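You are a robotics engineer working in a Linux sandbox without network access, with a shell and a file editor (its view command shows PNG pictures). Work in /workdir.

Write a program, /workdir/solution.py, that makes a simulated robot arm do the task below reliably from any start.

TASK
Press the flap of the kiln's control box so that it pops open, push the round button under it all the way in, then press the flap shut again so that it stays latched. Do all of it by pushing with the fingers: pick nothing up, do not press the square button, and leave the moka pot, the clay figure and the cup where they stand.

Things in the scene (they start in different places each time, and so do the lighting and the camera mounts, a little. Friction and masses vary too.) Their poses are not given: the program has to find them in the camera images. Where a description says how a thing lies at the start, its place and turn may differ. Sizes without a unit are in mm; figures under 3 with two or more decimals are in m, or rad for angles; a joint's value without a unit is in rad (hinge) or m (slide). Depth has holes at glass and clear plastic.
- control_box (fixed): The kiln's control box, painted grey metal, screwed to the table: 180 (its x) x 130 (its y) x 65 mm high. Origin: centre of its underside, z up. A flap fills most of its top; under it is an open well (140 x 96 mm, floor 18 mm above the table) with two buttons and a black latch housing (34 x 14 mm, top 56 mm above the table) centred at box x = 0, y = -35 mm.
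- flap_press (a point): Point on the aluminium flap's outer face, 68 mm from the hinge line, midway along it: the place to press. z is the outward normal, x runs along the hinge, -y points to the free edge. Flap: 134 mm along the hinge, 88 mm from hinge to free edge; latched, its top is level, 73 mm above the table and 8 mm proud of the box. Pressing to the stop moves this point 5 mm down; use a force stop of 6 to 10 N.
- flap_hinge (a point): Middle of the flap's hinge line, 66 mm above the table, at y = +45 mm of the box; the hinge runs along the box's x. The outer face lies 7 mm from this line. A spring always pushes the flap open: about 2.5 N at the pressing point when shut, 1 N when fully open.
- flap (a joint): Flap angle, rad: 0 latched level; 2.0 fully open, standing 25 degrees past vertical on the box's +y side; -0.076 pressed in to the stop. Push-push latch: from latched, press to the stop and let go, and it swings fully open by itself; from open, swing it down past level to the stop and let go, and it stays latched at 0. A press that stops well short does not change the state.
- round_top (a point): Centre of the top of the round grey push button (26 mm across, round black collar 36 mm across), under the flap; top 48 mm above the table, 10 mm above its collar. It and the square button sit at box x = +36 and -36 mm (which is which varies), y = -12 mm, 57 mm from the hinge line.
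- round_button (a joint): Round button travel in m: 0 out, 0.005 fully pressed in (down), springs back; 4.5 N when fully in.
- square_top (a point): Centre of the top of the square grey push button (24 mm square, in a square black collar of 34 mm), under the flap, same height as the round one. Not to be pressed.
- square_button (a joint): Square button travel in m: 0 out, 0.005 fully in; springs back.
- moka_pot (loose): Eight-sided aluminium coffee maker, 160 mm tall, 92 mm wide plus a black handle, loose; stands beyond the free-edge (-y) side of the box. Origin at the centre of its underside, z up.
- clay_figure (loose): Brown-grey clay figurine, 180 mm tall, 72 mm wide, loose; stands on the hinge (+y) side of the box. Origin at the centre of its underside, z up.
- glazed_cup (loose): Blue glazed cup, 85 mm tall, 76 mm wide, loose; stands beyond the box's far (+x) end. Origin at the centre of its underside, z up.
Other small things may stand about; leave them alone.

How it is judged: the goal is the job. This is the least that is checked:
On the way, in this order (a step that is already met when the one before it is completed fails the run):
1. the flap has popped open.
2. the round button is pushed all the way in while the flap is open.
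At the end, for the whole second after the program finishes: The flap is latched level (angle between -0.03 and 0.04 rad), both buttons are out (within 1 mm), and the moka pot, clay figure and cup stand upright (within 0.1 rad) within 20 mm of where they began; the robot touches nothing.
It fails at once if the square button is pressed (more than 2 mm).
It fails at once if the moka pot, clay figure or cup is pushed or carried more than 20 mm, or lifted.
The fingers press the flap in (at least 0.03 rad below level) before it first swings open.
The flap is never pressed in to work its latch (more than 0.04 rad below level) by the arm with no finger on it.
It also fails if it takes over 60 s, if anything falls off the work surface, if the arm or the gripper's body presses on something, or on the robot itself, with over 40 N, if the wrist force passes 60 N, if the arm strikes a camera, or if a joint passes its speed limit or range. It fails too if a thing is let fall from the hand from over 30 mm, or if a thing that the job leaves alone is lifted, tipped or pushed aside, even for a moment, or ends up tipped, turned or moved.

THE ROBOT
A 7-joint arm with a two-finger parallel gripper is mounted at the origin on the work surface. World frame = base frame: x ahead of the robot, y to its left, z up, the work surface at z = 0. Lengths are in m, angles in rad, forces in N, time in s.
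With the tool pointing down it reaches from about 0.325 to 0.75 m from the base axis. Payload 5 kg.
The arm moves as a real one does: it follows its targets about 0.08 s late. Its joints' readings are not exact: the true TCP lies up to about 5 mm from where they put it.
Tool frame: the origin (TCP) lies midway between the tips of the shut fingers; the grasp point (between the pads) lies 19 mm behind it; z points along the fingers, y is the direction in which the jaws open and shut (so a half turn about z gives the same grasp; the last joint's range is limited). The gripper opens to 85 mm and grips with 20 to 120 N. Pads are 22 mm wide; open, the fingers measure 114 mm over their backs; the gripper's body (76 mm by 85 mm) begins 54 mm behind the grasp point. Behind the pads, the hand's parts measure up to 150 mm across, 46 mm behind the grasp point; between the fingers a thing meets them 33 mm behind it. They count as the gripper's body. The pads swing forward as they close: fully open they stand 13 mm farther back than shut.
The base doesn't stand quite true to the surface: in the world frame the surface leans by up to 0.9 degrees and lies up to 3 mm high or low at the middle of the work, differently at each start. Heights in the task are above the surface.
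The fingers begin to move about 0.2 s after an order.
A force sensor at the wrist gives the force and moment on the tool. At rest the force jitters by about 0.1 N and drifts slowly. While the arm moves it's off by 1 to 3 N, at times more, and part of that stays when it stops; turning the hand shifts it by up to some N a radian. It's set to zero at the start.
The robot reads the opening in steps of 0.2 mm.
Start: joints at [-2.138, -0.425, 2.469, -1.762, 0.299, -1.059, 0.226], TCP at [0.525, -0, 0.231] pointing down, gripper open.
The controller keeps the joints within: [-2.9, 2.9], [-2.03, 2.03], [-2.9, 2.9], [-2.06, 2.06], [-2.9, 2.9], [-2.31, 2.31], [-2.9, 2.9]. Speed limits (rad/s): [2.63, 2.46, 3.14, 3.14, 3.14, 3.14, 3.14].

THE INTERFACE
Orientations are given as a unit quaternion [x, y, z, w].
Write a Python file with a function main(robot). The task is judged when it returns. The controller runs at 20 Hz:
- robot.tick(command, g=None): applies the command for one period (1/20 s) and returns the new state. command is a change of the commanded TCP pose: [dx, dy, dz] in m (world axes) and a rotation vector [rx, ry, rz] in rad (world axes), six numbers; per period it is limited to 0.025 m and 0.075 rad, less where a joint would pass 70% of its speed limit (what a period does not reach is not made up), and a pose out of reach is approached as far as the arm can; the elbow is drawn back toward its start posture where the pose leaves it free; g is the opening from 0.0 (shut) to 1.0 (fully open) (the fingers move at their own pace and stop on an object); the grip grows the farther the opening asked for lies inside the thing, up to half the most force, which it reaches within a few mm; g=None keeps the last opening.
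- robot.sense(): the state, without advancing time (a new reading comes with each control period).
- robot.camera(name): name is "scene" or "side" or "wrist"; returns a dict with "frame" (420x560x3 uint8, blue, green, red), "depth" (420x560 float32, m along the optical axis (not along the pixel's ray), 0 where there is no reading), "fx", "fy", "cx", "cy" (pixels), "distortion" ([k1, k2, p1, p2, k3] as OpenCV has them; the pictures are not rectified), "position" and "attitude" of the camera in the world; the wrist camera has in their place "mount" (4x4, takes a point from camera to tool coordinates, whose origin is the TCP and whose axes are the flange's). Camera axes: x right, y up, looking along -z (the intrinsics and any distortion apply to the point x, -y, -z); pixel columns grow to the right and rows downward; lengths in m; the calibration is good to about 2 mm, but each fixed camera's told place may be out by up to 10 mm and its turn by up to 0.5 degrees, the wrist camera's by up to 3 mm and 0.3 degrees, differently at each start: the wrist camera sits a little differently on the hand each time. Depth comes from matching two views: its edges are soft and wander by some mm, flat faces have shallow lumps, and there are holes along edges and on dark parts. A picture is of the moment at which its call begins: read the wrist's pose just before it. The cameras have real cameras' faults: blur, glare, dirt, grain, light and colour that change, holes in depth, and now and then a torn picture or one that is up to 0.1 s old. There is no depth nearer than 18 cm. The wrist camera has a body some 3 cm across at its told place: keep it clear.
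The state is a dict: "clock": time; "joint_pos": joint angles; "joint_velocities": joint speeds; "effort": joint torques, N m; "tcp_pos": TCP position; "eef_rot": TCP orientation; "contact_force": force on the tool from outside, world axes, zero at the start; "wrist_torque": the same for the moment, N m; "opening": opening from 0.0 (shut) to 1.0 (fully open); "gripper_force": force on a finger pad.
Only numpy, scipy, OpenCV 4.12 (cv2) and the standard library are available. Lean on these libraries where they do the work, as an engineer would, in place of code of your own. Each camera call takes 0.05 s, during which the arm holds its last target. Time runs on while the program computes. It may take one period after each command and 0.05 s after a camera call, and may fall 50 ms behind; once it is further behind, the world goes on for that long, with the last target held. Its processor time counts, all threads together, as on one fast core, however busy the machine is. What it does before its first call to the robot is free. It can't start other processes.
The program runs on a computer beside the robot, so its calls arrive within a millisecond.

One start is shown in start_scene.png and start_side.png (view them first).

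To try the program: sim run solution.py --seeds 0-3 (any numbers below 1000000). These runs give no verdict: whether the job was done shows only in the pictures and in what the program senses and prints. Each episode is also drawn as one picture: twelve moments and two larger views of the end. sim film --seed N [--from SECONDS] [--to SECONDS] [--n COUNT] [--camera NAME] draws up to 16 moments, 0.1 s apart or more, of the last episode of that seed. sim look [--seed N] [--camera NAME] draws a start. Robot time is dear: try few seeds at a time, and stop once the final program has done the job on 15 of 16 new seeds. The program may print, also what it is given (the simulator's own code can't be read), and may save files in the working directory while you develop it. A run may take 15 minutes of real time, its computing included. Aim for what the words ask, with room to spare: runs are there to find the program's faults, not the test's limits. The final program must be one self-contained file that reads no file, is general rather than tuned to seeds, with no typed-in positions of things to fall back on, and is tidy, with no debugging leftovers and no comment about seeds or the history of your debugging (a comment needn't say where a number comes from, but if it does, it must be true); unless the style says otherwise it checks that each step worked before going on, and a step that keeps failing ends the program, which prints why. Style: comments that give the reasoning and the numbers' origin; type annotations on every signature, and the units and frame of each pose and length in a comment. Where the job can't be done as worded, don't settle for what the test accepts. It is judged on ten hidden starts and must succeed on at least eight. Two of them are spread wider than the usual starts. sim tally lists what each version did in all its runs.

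View /workdir/start_scene.png

View /workdir/start_side.png

```bash
cd /workdir; ls -la; sim --help; sim run --help; sim look --help; sim film --help; nproc; python3 -c "import numpy, scipy, cv2; print(numpy.__version__, scipy.__version__)"; python3 -c "import matplotlib"
```

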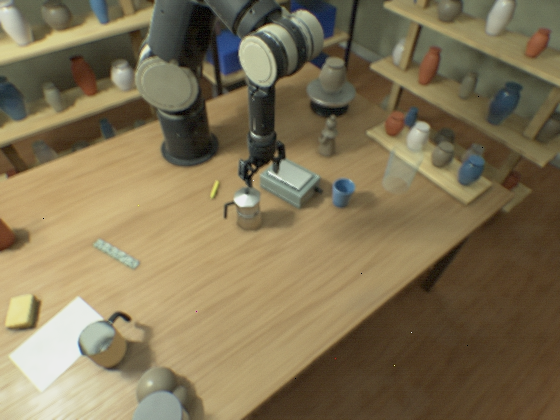

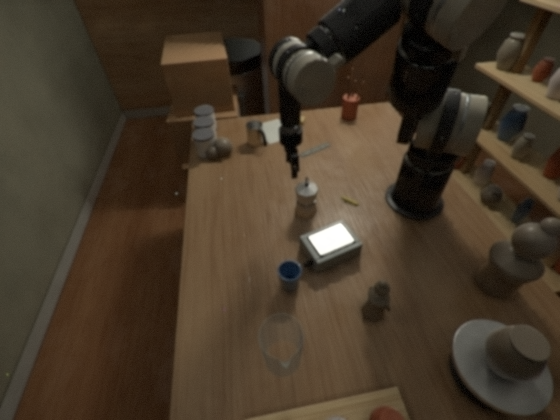

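```text
total 644
drwxr-xr-x  3 agent agent   4096 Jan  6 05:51 .
drwxr-xr-x 23 root  root    4096 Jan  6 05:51 ..
drwxr-xr-x  2 agent agent   4096 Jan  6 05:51 pics
-rw-r--r--  1 agent agent 350546 Jan  1  1970 start_scene.png
-rw-r--r--  1 agent agent 291384 Jan  1  1970 start_side.png
usage: sim [-h] {run,look,film,tally} ...

positional arguments:
  {run,look,film,tally}

options:
  -h, --help            show this help message and exit
usage: sim run [-h] [--seeds SEEDS] [--film] program

positional arguments:
  program

options:
  -h, --help     show this help message and exit
  --seeds SEEDS
  --film
usage: sim look [-h] [--seed SEED] [--camera CAMERA]

options:
  -h, --help       show this help message and exit
  --seed SEED
  --camera CAMERA
usage: sim film [-h] [--seed SEED] [--from START] [--to STOP] [--n N]
                [--camera CAMERA]

options:
  -h, --help       show this help message and exit
  --seed SEED
  --from START
  --to STOP
  --n N
  --camera CAMERA
4
2.3.5 1.16.1
Traceback (most recent call last):
  File "<string>", line 1, in <module>
    import matplotlib
ModuleNotFoundError: No module named 'matplotlib'
```

```bash
cd /workdir; ls -la pics; sim tally; for s in 0 1 2 3 4 5; do for c in scene side wrist; do sim look --seed $s --camera $c; done; done
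```

```text
total 8
drwxr-xr-x 2 agent agent 4096 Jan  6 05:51 .
drwxr-xr-x 3 agent agent 4096 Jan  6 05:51 ..
no runs yet
picture: /workdir/pics/look_1.png
picture: /workdir/pics/look_2.png
picture: /workdir/pics/look_3.png
picture: /workdir/pics/look_4.png
picture: /workdir/pics/look_5.png
picture: /workdir/pics/look_6.png
picture: /workdir/pics/look_7.png
picture: /workdir/pics/look_8.png
picture: /workdir/pics/look_9.png
picture: /workdir/pics/look_10.png
picture: /workdir/pics/look_11.png
picture: /workdir/pics/look_12.png
picture: /workdir/pics/look_13.png
picture: /workdir/pics/look_14.png
picture: /workdir/pics/look_15.png
picture: /workdir/pics/look_16.png
picture: /workdir/pics/look_17.png
picture: /workdir/pics/look_18.png
```

```bash
cd /workdir; python3 -c "
import cv2,numpy as np
im=[cv2.imread(f'pics/look_{i}.png') for i in range(1,19)]
print(im[0].shape)
cv2.imwrite('a.png',np.vstack([np.hstack(im[i*3:i*3+3]) for i in range(3)]))
cv2.imwrite('b.png',np.vstack([np.hstack(im[i*3:i*3+3]) for i in range(3,6)]))"
```

View /workdir/a.png

View /workdir/b.png

```text
(420, 560, 3)
```

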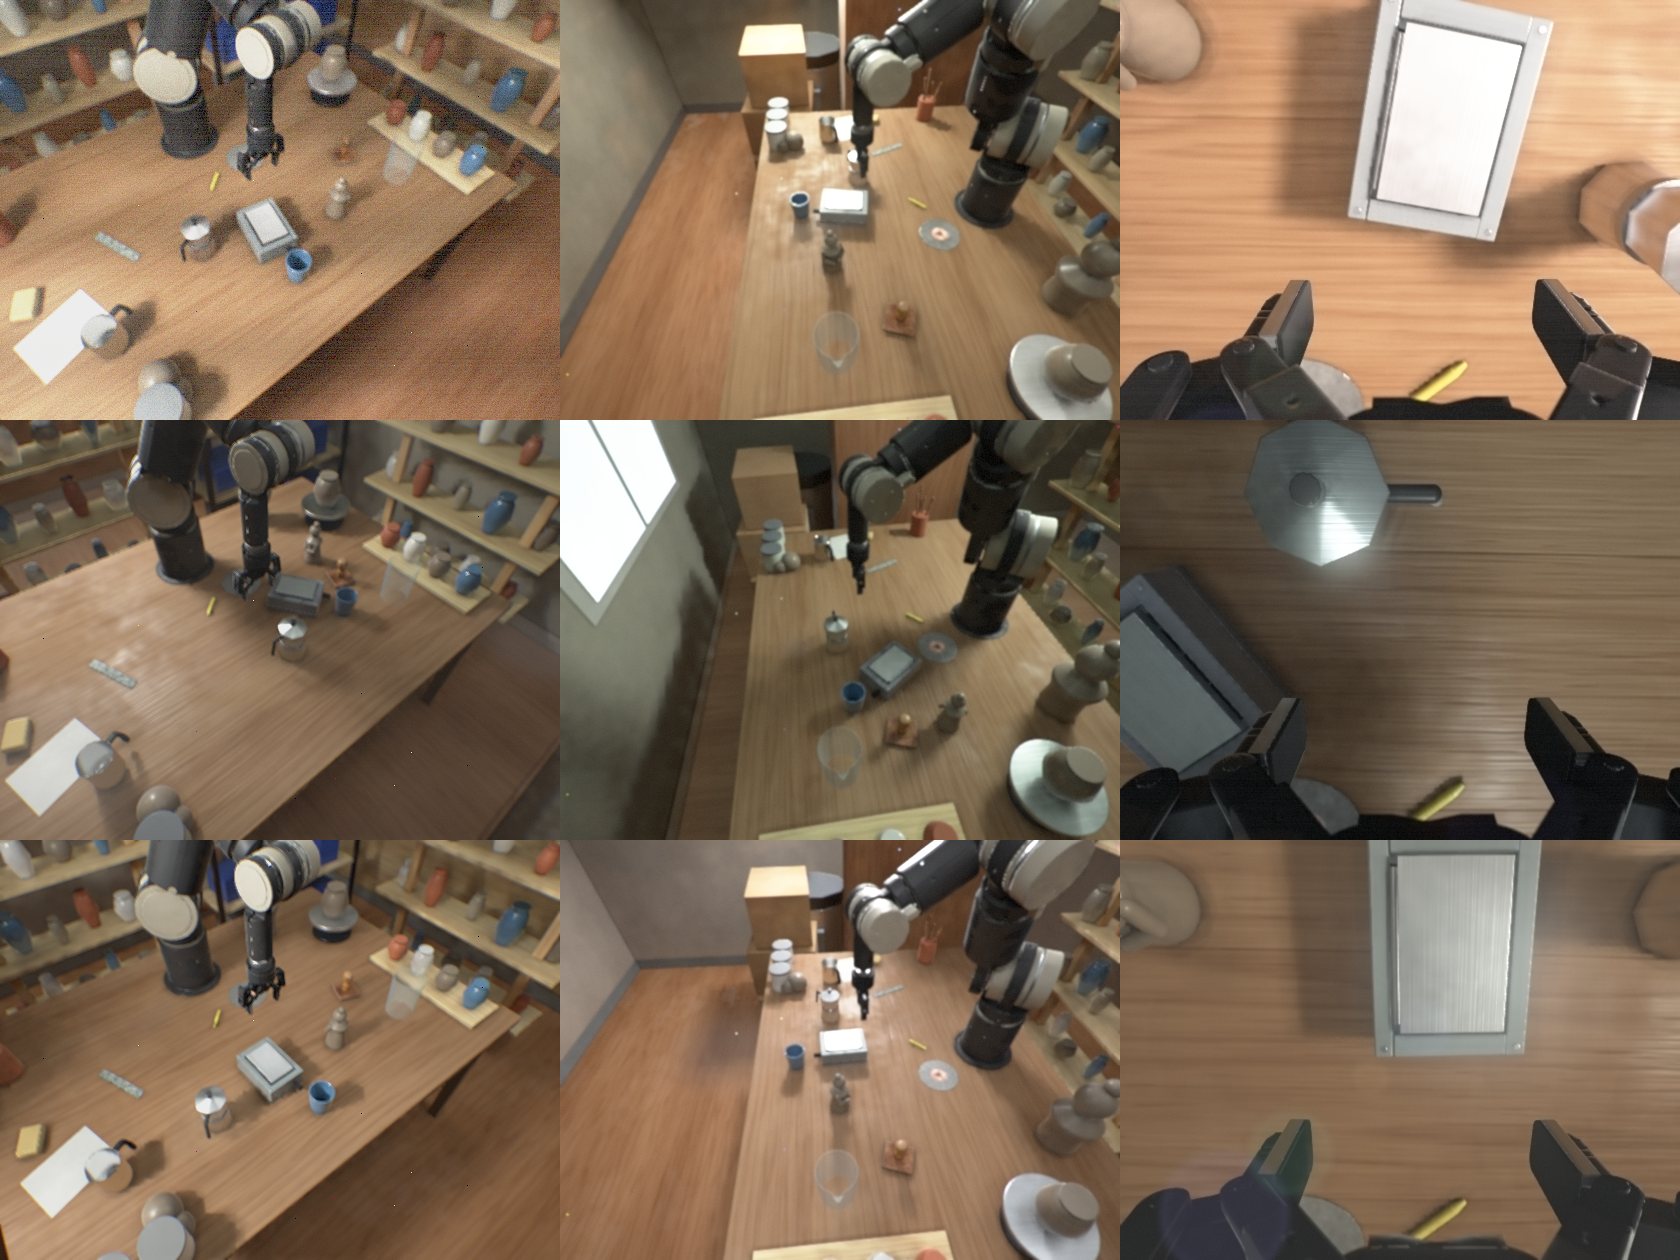

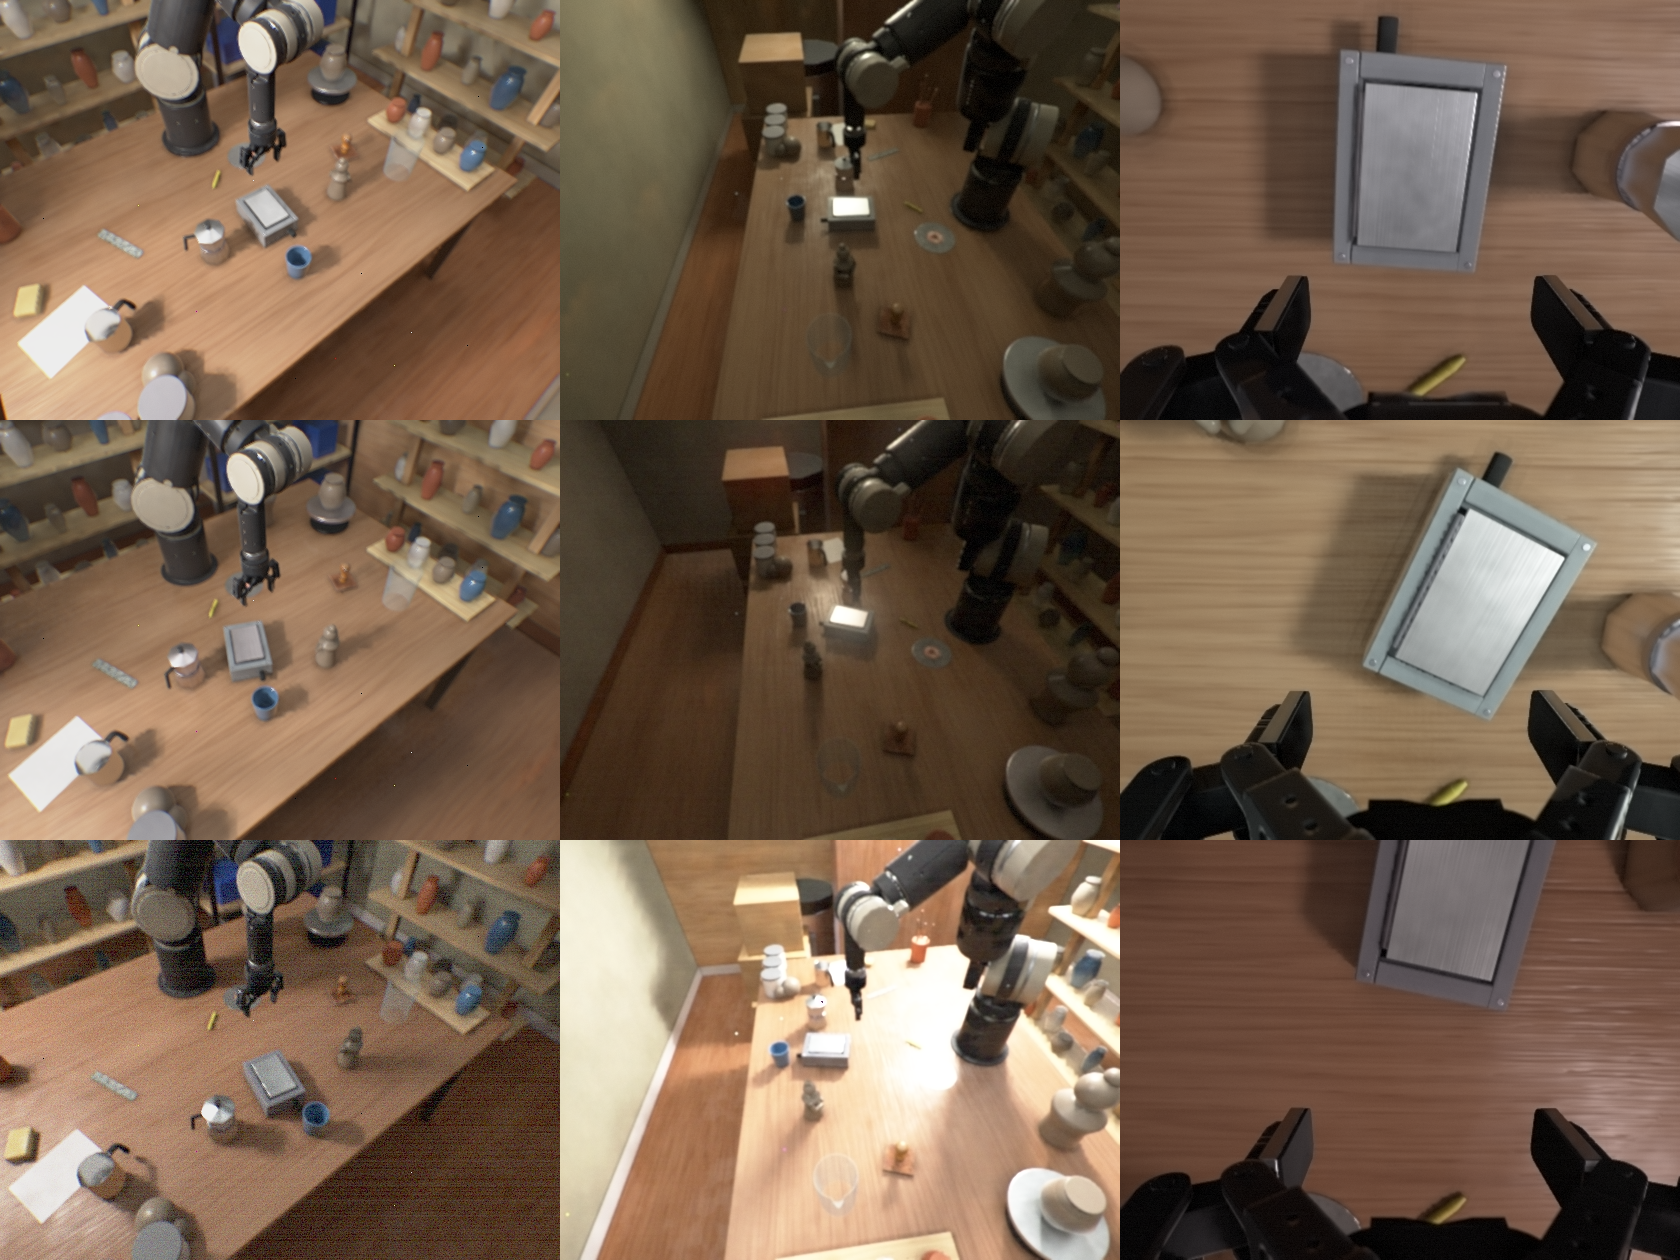

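```bash
cd /workdir; mkdir -p data; cat > grab.py <<'E'
import numpy as np, pickle, time, os
def main(robot):
    s=robot.sense(); out={'s0':s}
    for c in ('scene','side','wrist'):
        out[c]=[robot.camera(c) for _ in range(3)]
    for i in range(12): s=robot.tick([0,0,0.01,0,0,0],0.0)
    for i in range(15): s=robot.tick([0]*6,0.0)
    out['s1']=s; out['wrist1']=[robot.camera('wrist') for _ in range(3)]
    n=len(os.listdir('data'))
    pickle.dump(out,open('data/g_%d.pkl'%int(abs(out['scene'][0]['position'][0])*1e6),'wb'))
    print(s)
    for c in ('scene','side','wrist'): print({k:v for k,v in out[c][0].items() if k not in('frame','depth')})
E
sim run grab.py --seeds 0-2; ls data
```

```text
seed 0: ran (3.25 s)
  peaks (forces smoothed over 0.04 s; joint_speed as a share of its limit): {'wrist_N': 1.9, 'joint_speed': 0.18}
  printed:
    {'clock': 1.8, 'joint_pos': array([-2.05649903, -0.28799412,  2.37590486, -1.54522983,  0.20159043,
           -1.39019197,  0.30368767]), 'joint_velocities': array([-1.32319915e-03,  7.13220373e-03,  3.15315902e-03,  9.59279419e-05,
           -1.19485550e-03, -1.41241103e-03,  1.27254140e-03]), 'effort': array([-7.42453728, 41.05443355, -4.63830128, 30.47113983, -3.53429595,
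           -1.65424064,  0.14659248]), 'tcp_pos': array([ 5.24710240e-01, -2.15268316e-04,  3.51095253e-01]), 'eef_rot': array([ 9.99999946e-01, -1.58518656e-04, -2.86606751e-04,  3.15726642e-05]), 'contact_force': array([ 0.10961095,  0.16430441, -0.13951427]), 'wrist_torque': array([-0.00046122, -0.00108282, -0.00366832]), 'gripper_force': 0.0, 'opening': 0.0}
    {'fx': 360.9433333333333, 'fy': 360.9433333333333, 'cx': 279.5, 'cy': 209.5, 'distortion': array([-0.,  0.,  0.,  0.,  0.]), 'position': array([ 1.12744356, -0.40973786,  0.99999426]), 'attitude': array([0.29783589, 0.14219099, 0.41974179, 0.84551306])}
    {'fx': 304.7566666666667, 'fy': 304.7566666666667, 'cx': 287.94666666666666, 'cy': 209.07999999999998, 'distortion': array([0., 0., 0., 0., 0.]), 'position': array([0.65963717, 0.80581052, 0.90135218]), 'attitude': array([0.02846206, 0.36711016, 0.92864273, 0.04519653])}
    {'fx': 376.88000000000005, 'fy': 377.70833333333337, 'cx': 279.5, 'cy': 209.5, 'distortion': array([-0.06022,  0.06   ,  0.     ,  0.     ,  0.     ]), 'mount': array([[ 6.30096178e-04,  9.57273102e-01,  2.89184736e-01,
             7.31508569e-02],
           [ 9.99999801e-01, -5.91473314e-04, -2.20947203e-04,
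            -7.82660944e-03],
           [-4.04617601e-05,  2.89184818e-01, -9.57273284e-01,
            -1.41513980e-01],
           [ 0.00000000e+00,  0.00000000e+00,  0.00000000e+00,
             1.00000000e+00]])}
seed 1: ran (3.25 s)
  peaks (forces smoothed over 0.04 s; joint_speed as a share of its limit): {'wrist_N': 1.88, 'joint_speed': 0.18}
  printed:
    {'clock': 1.8, 'joint_pos': array([-2.05649571, -0.28805254,  2.3759136 , -1.54522312,  0.20157745,
           -1.39020938,  0.30369521]), 'joint_velocities': array([-0.00166783,  0.00753786,  0.00272   , -0.00051683, -0.00027237,
           -0.00022982,  0.00141514]), 'effort': array([-6.86195866, 39.69933935, -4.34230563, 30.6591302 , -3.44812312,
           -1.5700513 ,  0.24853817]), 'tcp_pos': array([ 5.24707504e-01, -2.15562565e-04,  3.51083147e-01]), 'eef_rot': array([ 9.99999940e-01, -1.54612714e-04, -3.04627566e-04,  6.44232508e-05]), 'contact_force': array([-0.03980993,  0.00141791,  0.26207526]), 'wrist_torque': array([-0.00186639, -0.00360168,  0.00418711]), 'gripper_force': 0.0, 'opening': 0.0}
    {'fx': 360.9433333333333, 'fy': 360.9433333333333, 'cx': 279.5, 'cy': 209.5, 'distortion': array([-0.,  0.,  0.,  0.,  0.]), 'position': array([ 1.14356245, -0.42083433,  0.95198739]), 'attitude': array([0.31119041, 0.14924244, 0.40600683, 0.84619482])}
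    {'fx': 304.7566666666667, 'fy': 304.7566666666667, 'cx': 287.94666666666666, 'cy': 209.07999999999998, 'distortion': array([0., 0., 0., 0., 0.]), 'position': array([0.67034032, 0.82796764, 0.90503161]), 'attitude': array([0.02587245, 0.37017963, 0.92622949, 0.06630676])}
    {'fx': 376.88000000000005, 'fy': 377.70833333333337, 'cx': 279.5, 'cy': 209.5, 'distortion': array([-0.06022,  0.06   ,  0.     ,  0.     ,  0.     ]), 'mount': array([[ 6.30096178e-04,  9.57273102e-01,  2.89184736e-01,
             7.31511721e-02],
           [ 9.99999801e-01, -5.91473314e-04, -2.20947203e-04,
            -7.82996280e-03],
           [-4.04617601e-05,  2.89184818e-01, -9.57273284e-01,
            -1.41513336e-01],
           [ 0.00000000e+00,  0.00000000e+00,  0.00000000e+00,
             1.00000000e+00]])}
seed 2: ran (3.25 s)
  peaks (forces smoothed over 0.04 s; joint_speed as a share of its limit): {'wrist_N': 1.86, 'joint_speed': 0.18}
  printed:
    {'clock': 1.8, 'joint_pos': array([-2.05650188, -0.28798977,  2.37590131, -1.54522598,  0.20158436,
           -1.39018248,  0.30367305]), 'joint_velocities': array([-0.00152375,  0.00809795,  0.00323976, -0.00024266, -0.00081562,
           -0.00013106,  0.00102179]), 'effort': array([-7.61072347, 41.35895207, -4.72648406, 30.43741301, -3.50616631,
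           -1.71307208,  0.2099574 ]), 'tcp_pos': array([ 5.24716087e-01, -2.18418138e-04,  3.51098340e-01]), 'eef_rot': array([ 9.99999949e-01, -1.53408646e-04, -2.77940147e-04,  3.06790780e-05]), 'contact_force': array([-0.1443941 , -0.1584181 , -0.01994583]), 'wrist_torque': array([-0.00067093, -0.00054108,  0.00618595]), 'gripper_force': 0.0, 'opening': 0.0}
    {'fx': 360.9433333333333, 'fy': 360.9433333333333, 'cx': 279.5, 'cy': 209.5, 'distortion': array([-0.,  0.,  0.,  0.,  0.]), 'position': array([ 1.14260915, -0.4022055 ,  0.97939532]), 'attitude': array([0.29378574, 0.14715338, 0.42098415, 0.84546329])}
    {'fx': 304.7566666666667, 'fy': 304.7566666666667, 'cx': 287.94666666666666, 'cy': 209.07999999999998, 'distortion': array([0., 0., 0., 0., 0.]), 'position': array([0.65400496, 0.82390351, 0.93752188]), 'attitude': array([0.01583495, 0.36184262, 0.93112016, 0.04283015])}
    {'fx': 376.88000000000005, 'fy': 377.70833333333337, 'cx': 279.5, 'cy': 209.5, 'distortion': array([-0.06022,  0.06   ,  0.     ,  0.     ,  0.     ]), 'mount': array([[ 6.30096178e-04,  9.57273102e-01,  2.89184736e-01,
             7.31501581e-02],
           [ 9.99999801e-01, -5.91473314e-04, -2.20947203e-04,
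            -7.83158069e-03],
           [-4.04617601e-05,  2.89184818e-01, -9.57273284e-01,
            -1.41513735e-01],
           [ 0.00000000e+00,  0.00000000e+00,  0.00000000e+00,
             1.00000000e+00]])}
seed 0 drawn, picture: /workdir/pics/film_3_0.png
seed 1 drawn, picture: /workdir/pics/film_3_1.png
seed 2 drawn, picture: /workdir/pics/film_3_2.png
3 run
g_1127443.pkl
g_1142609.pkl
g_1143562.pkl
```

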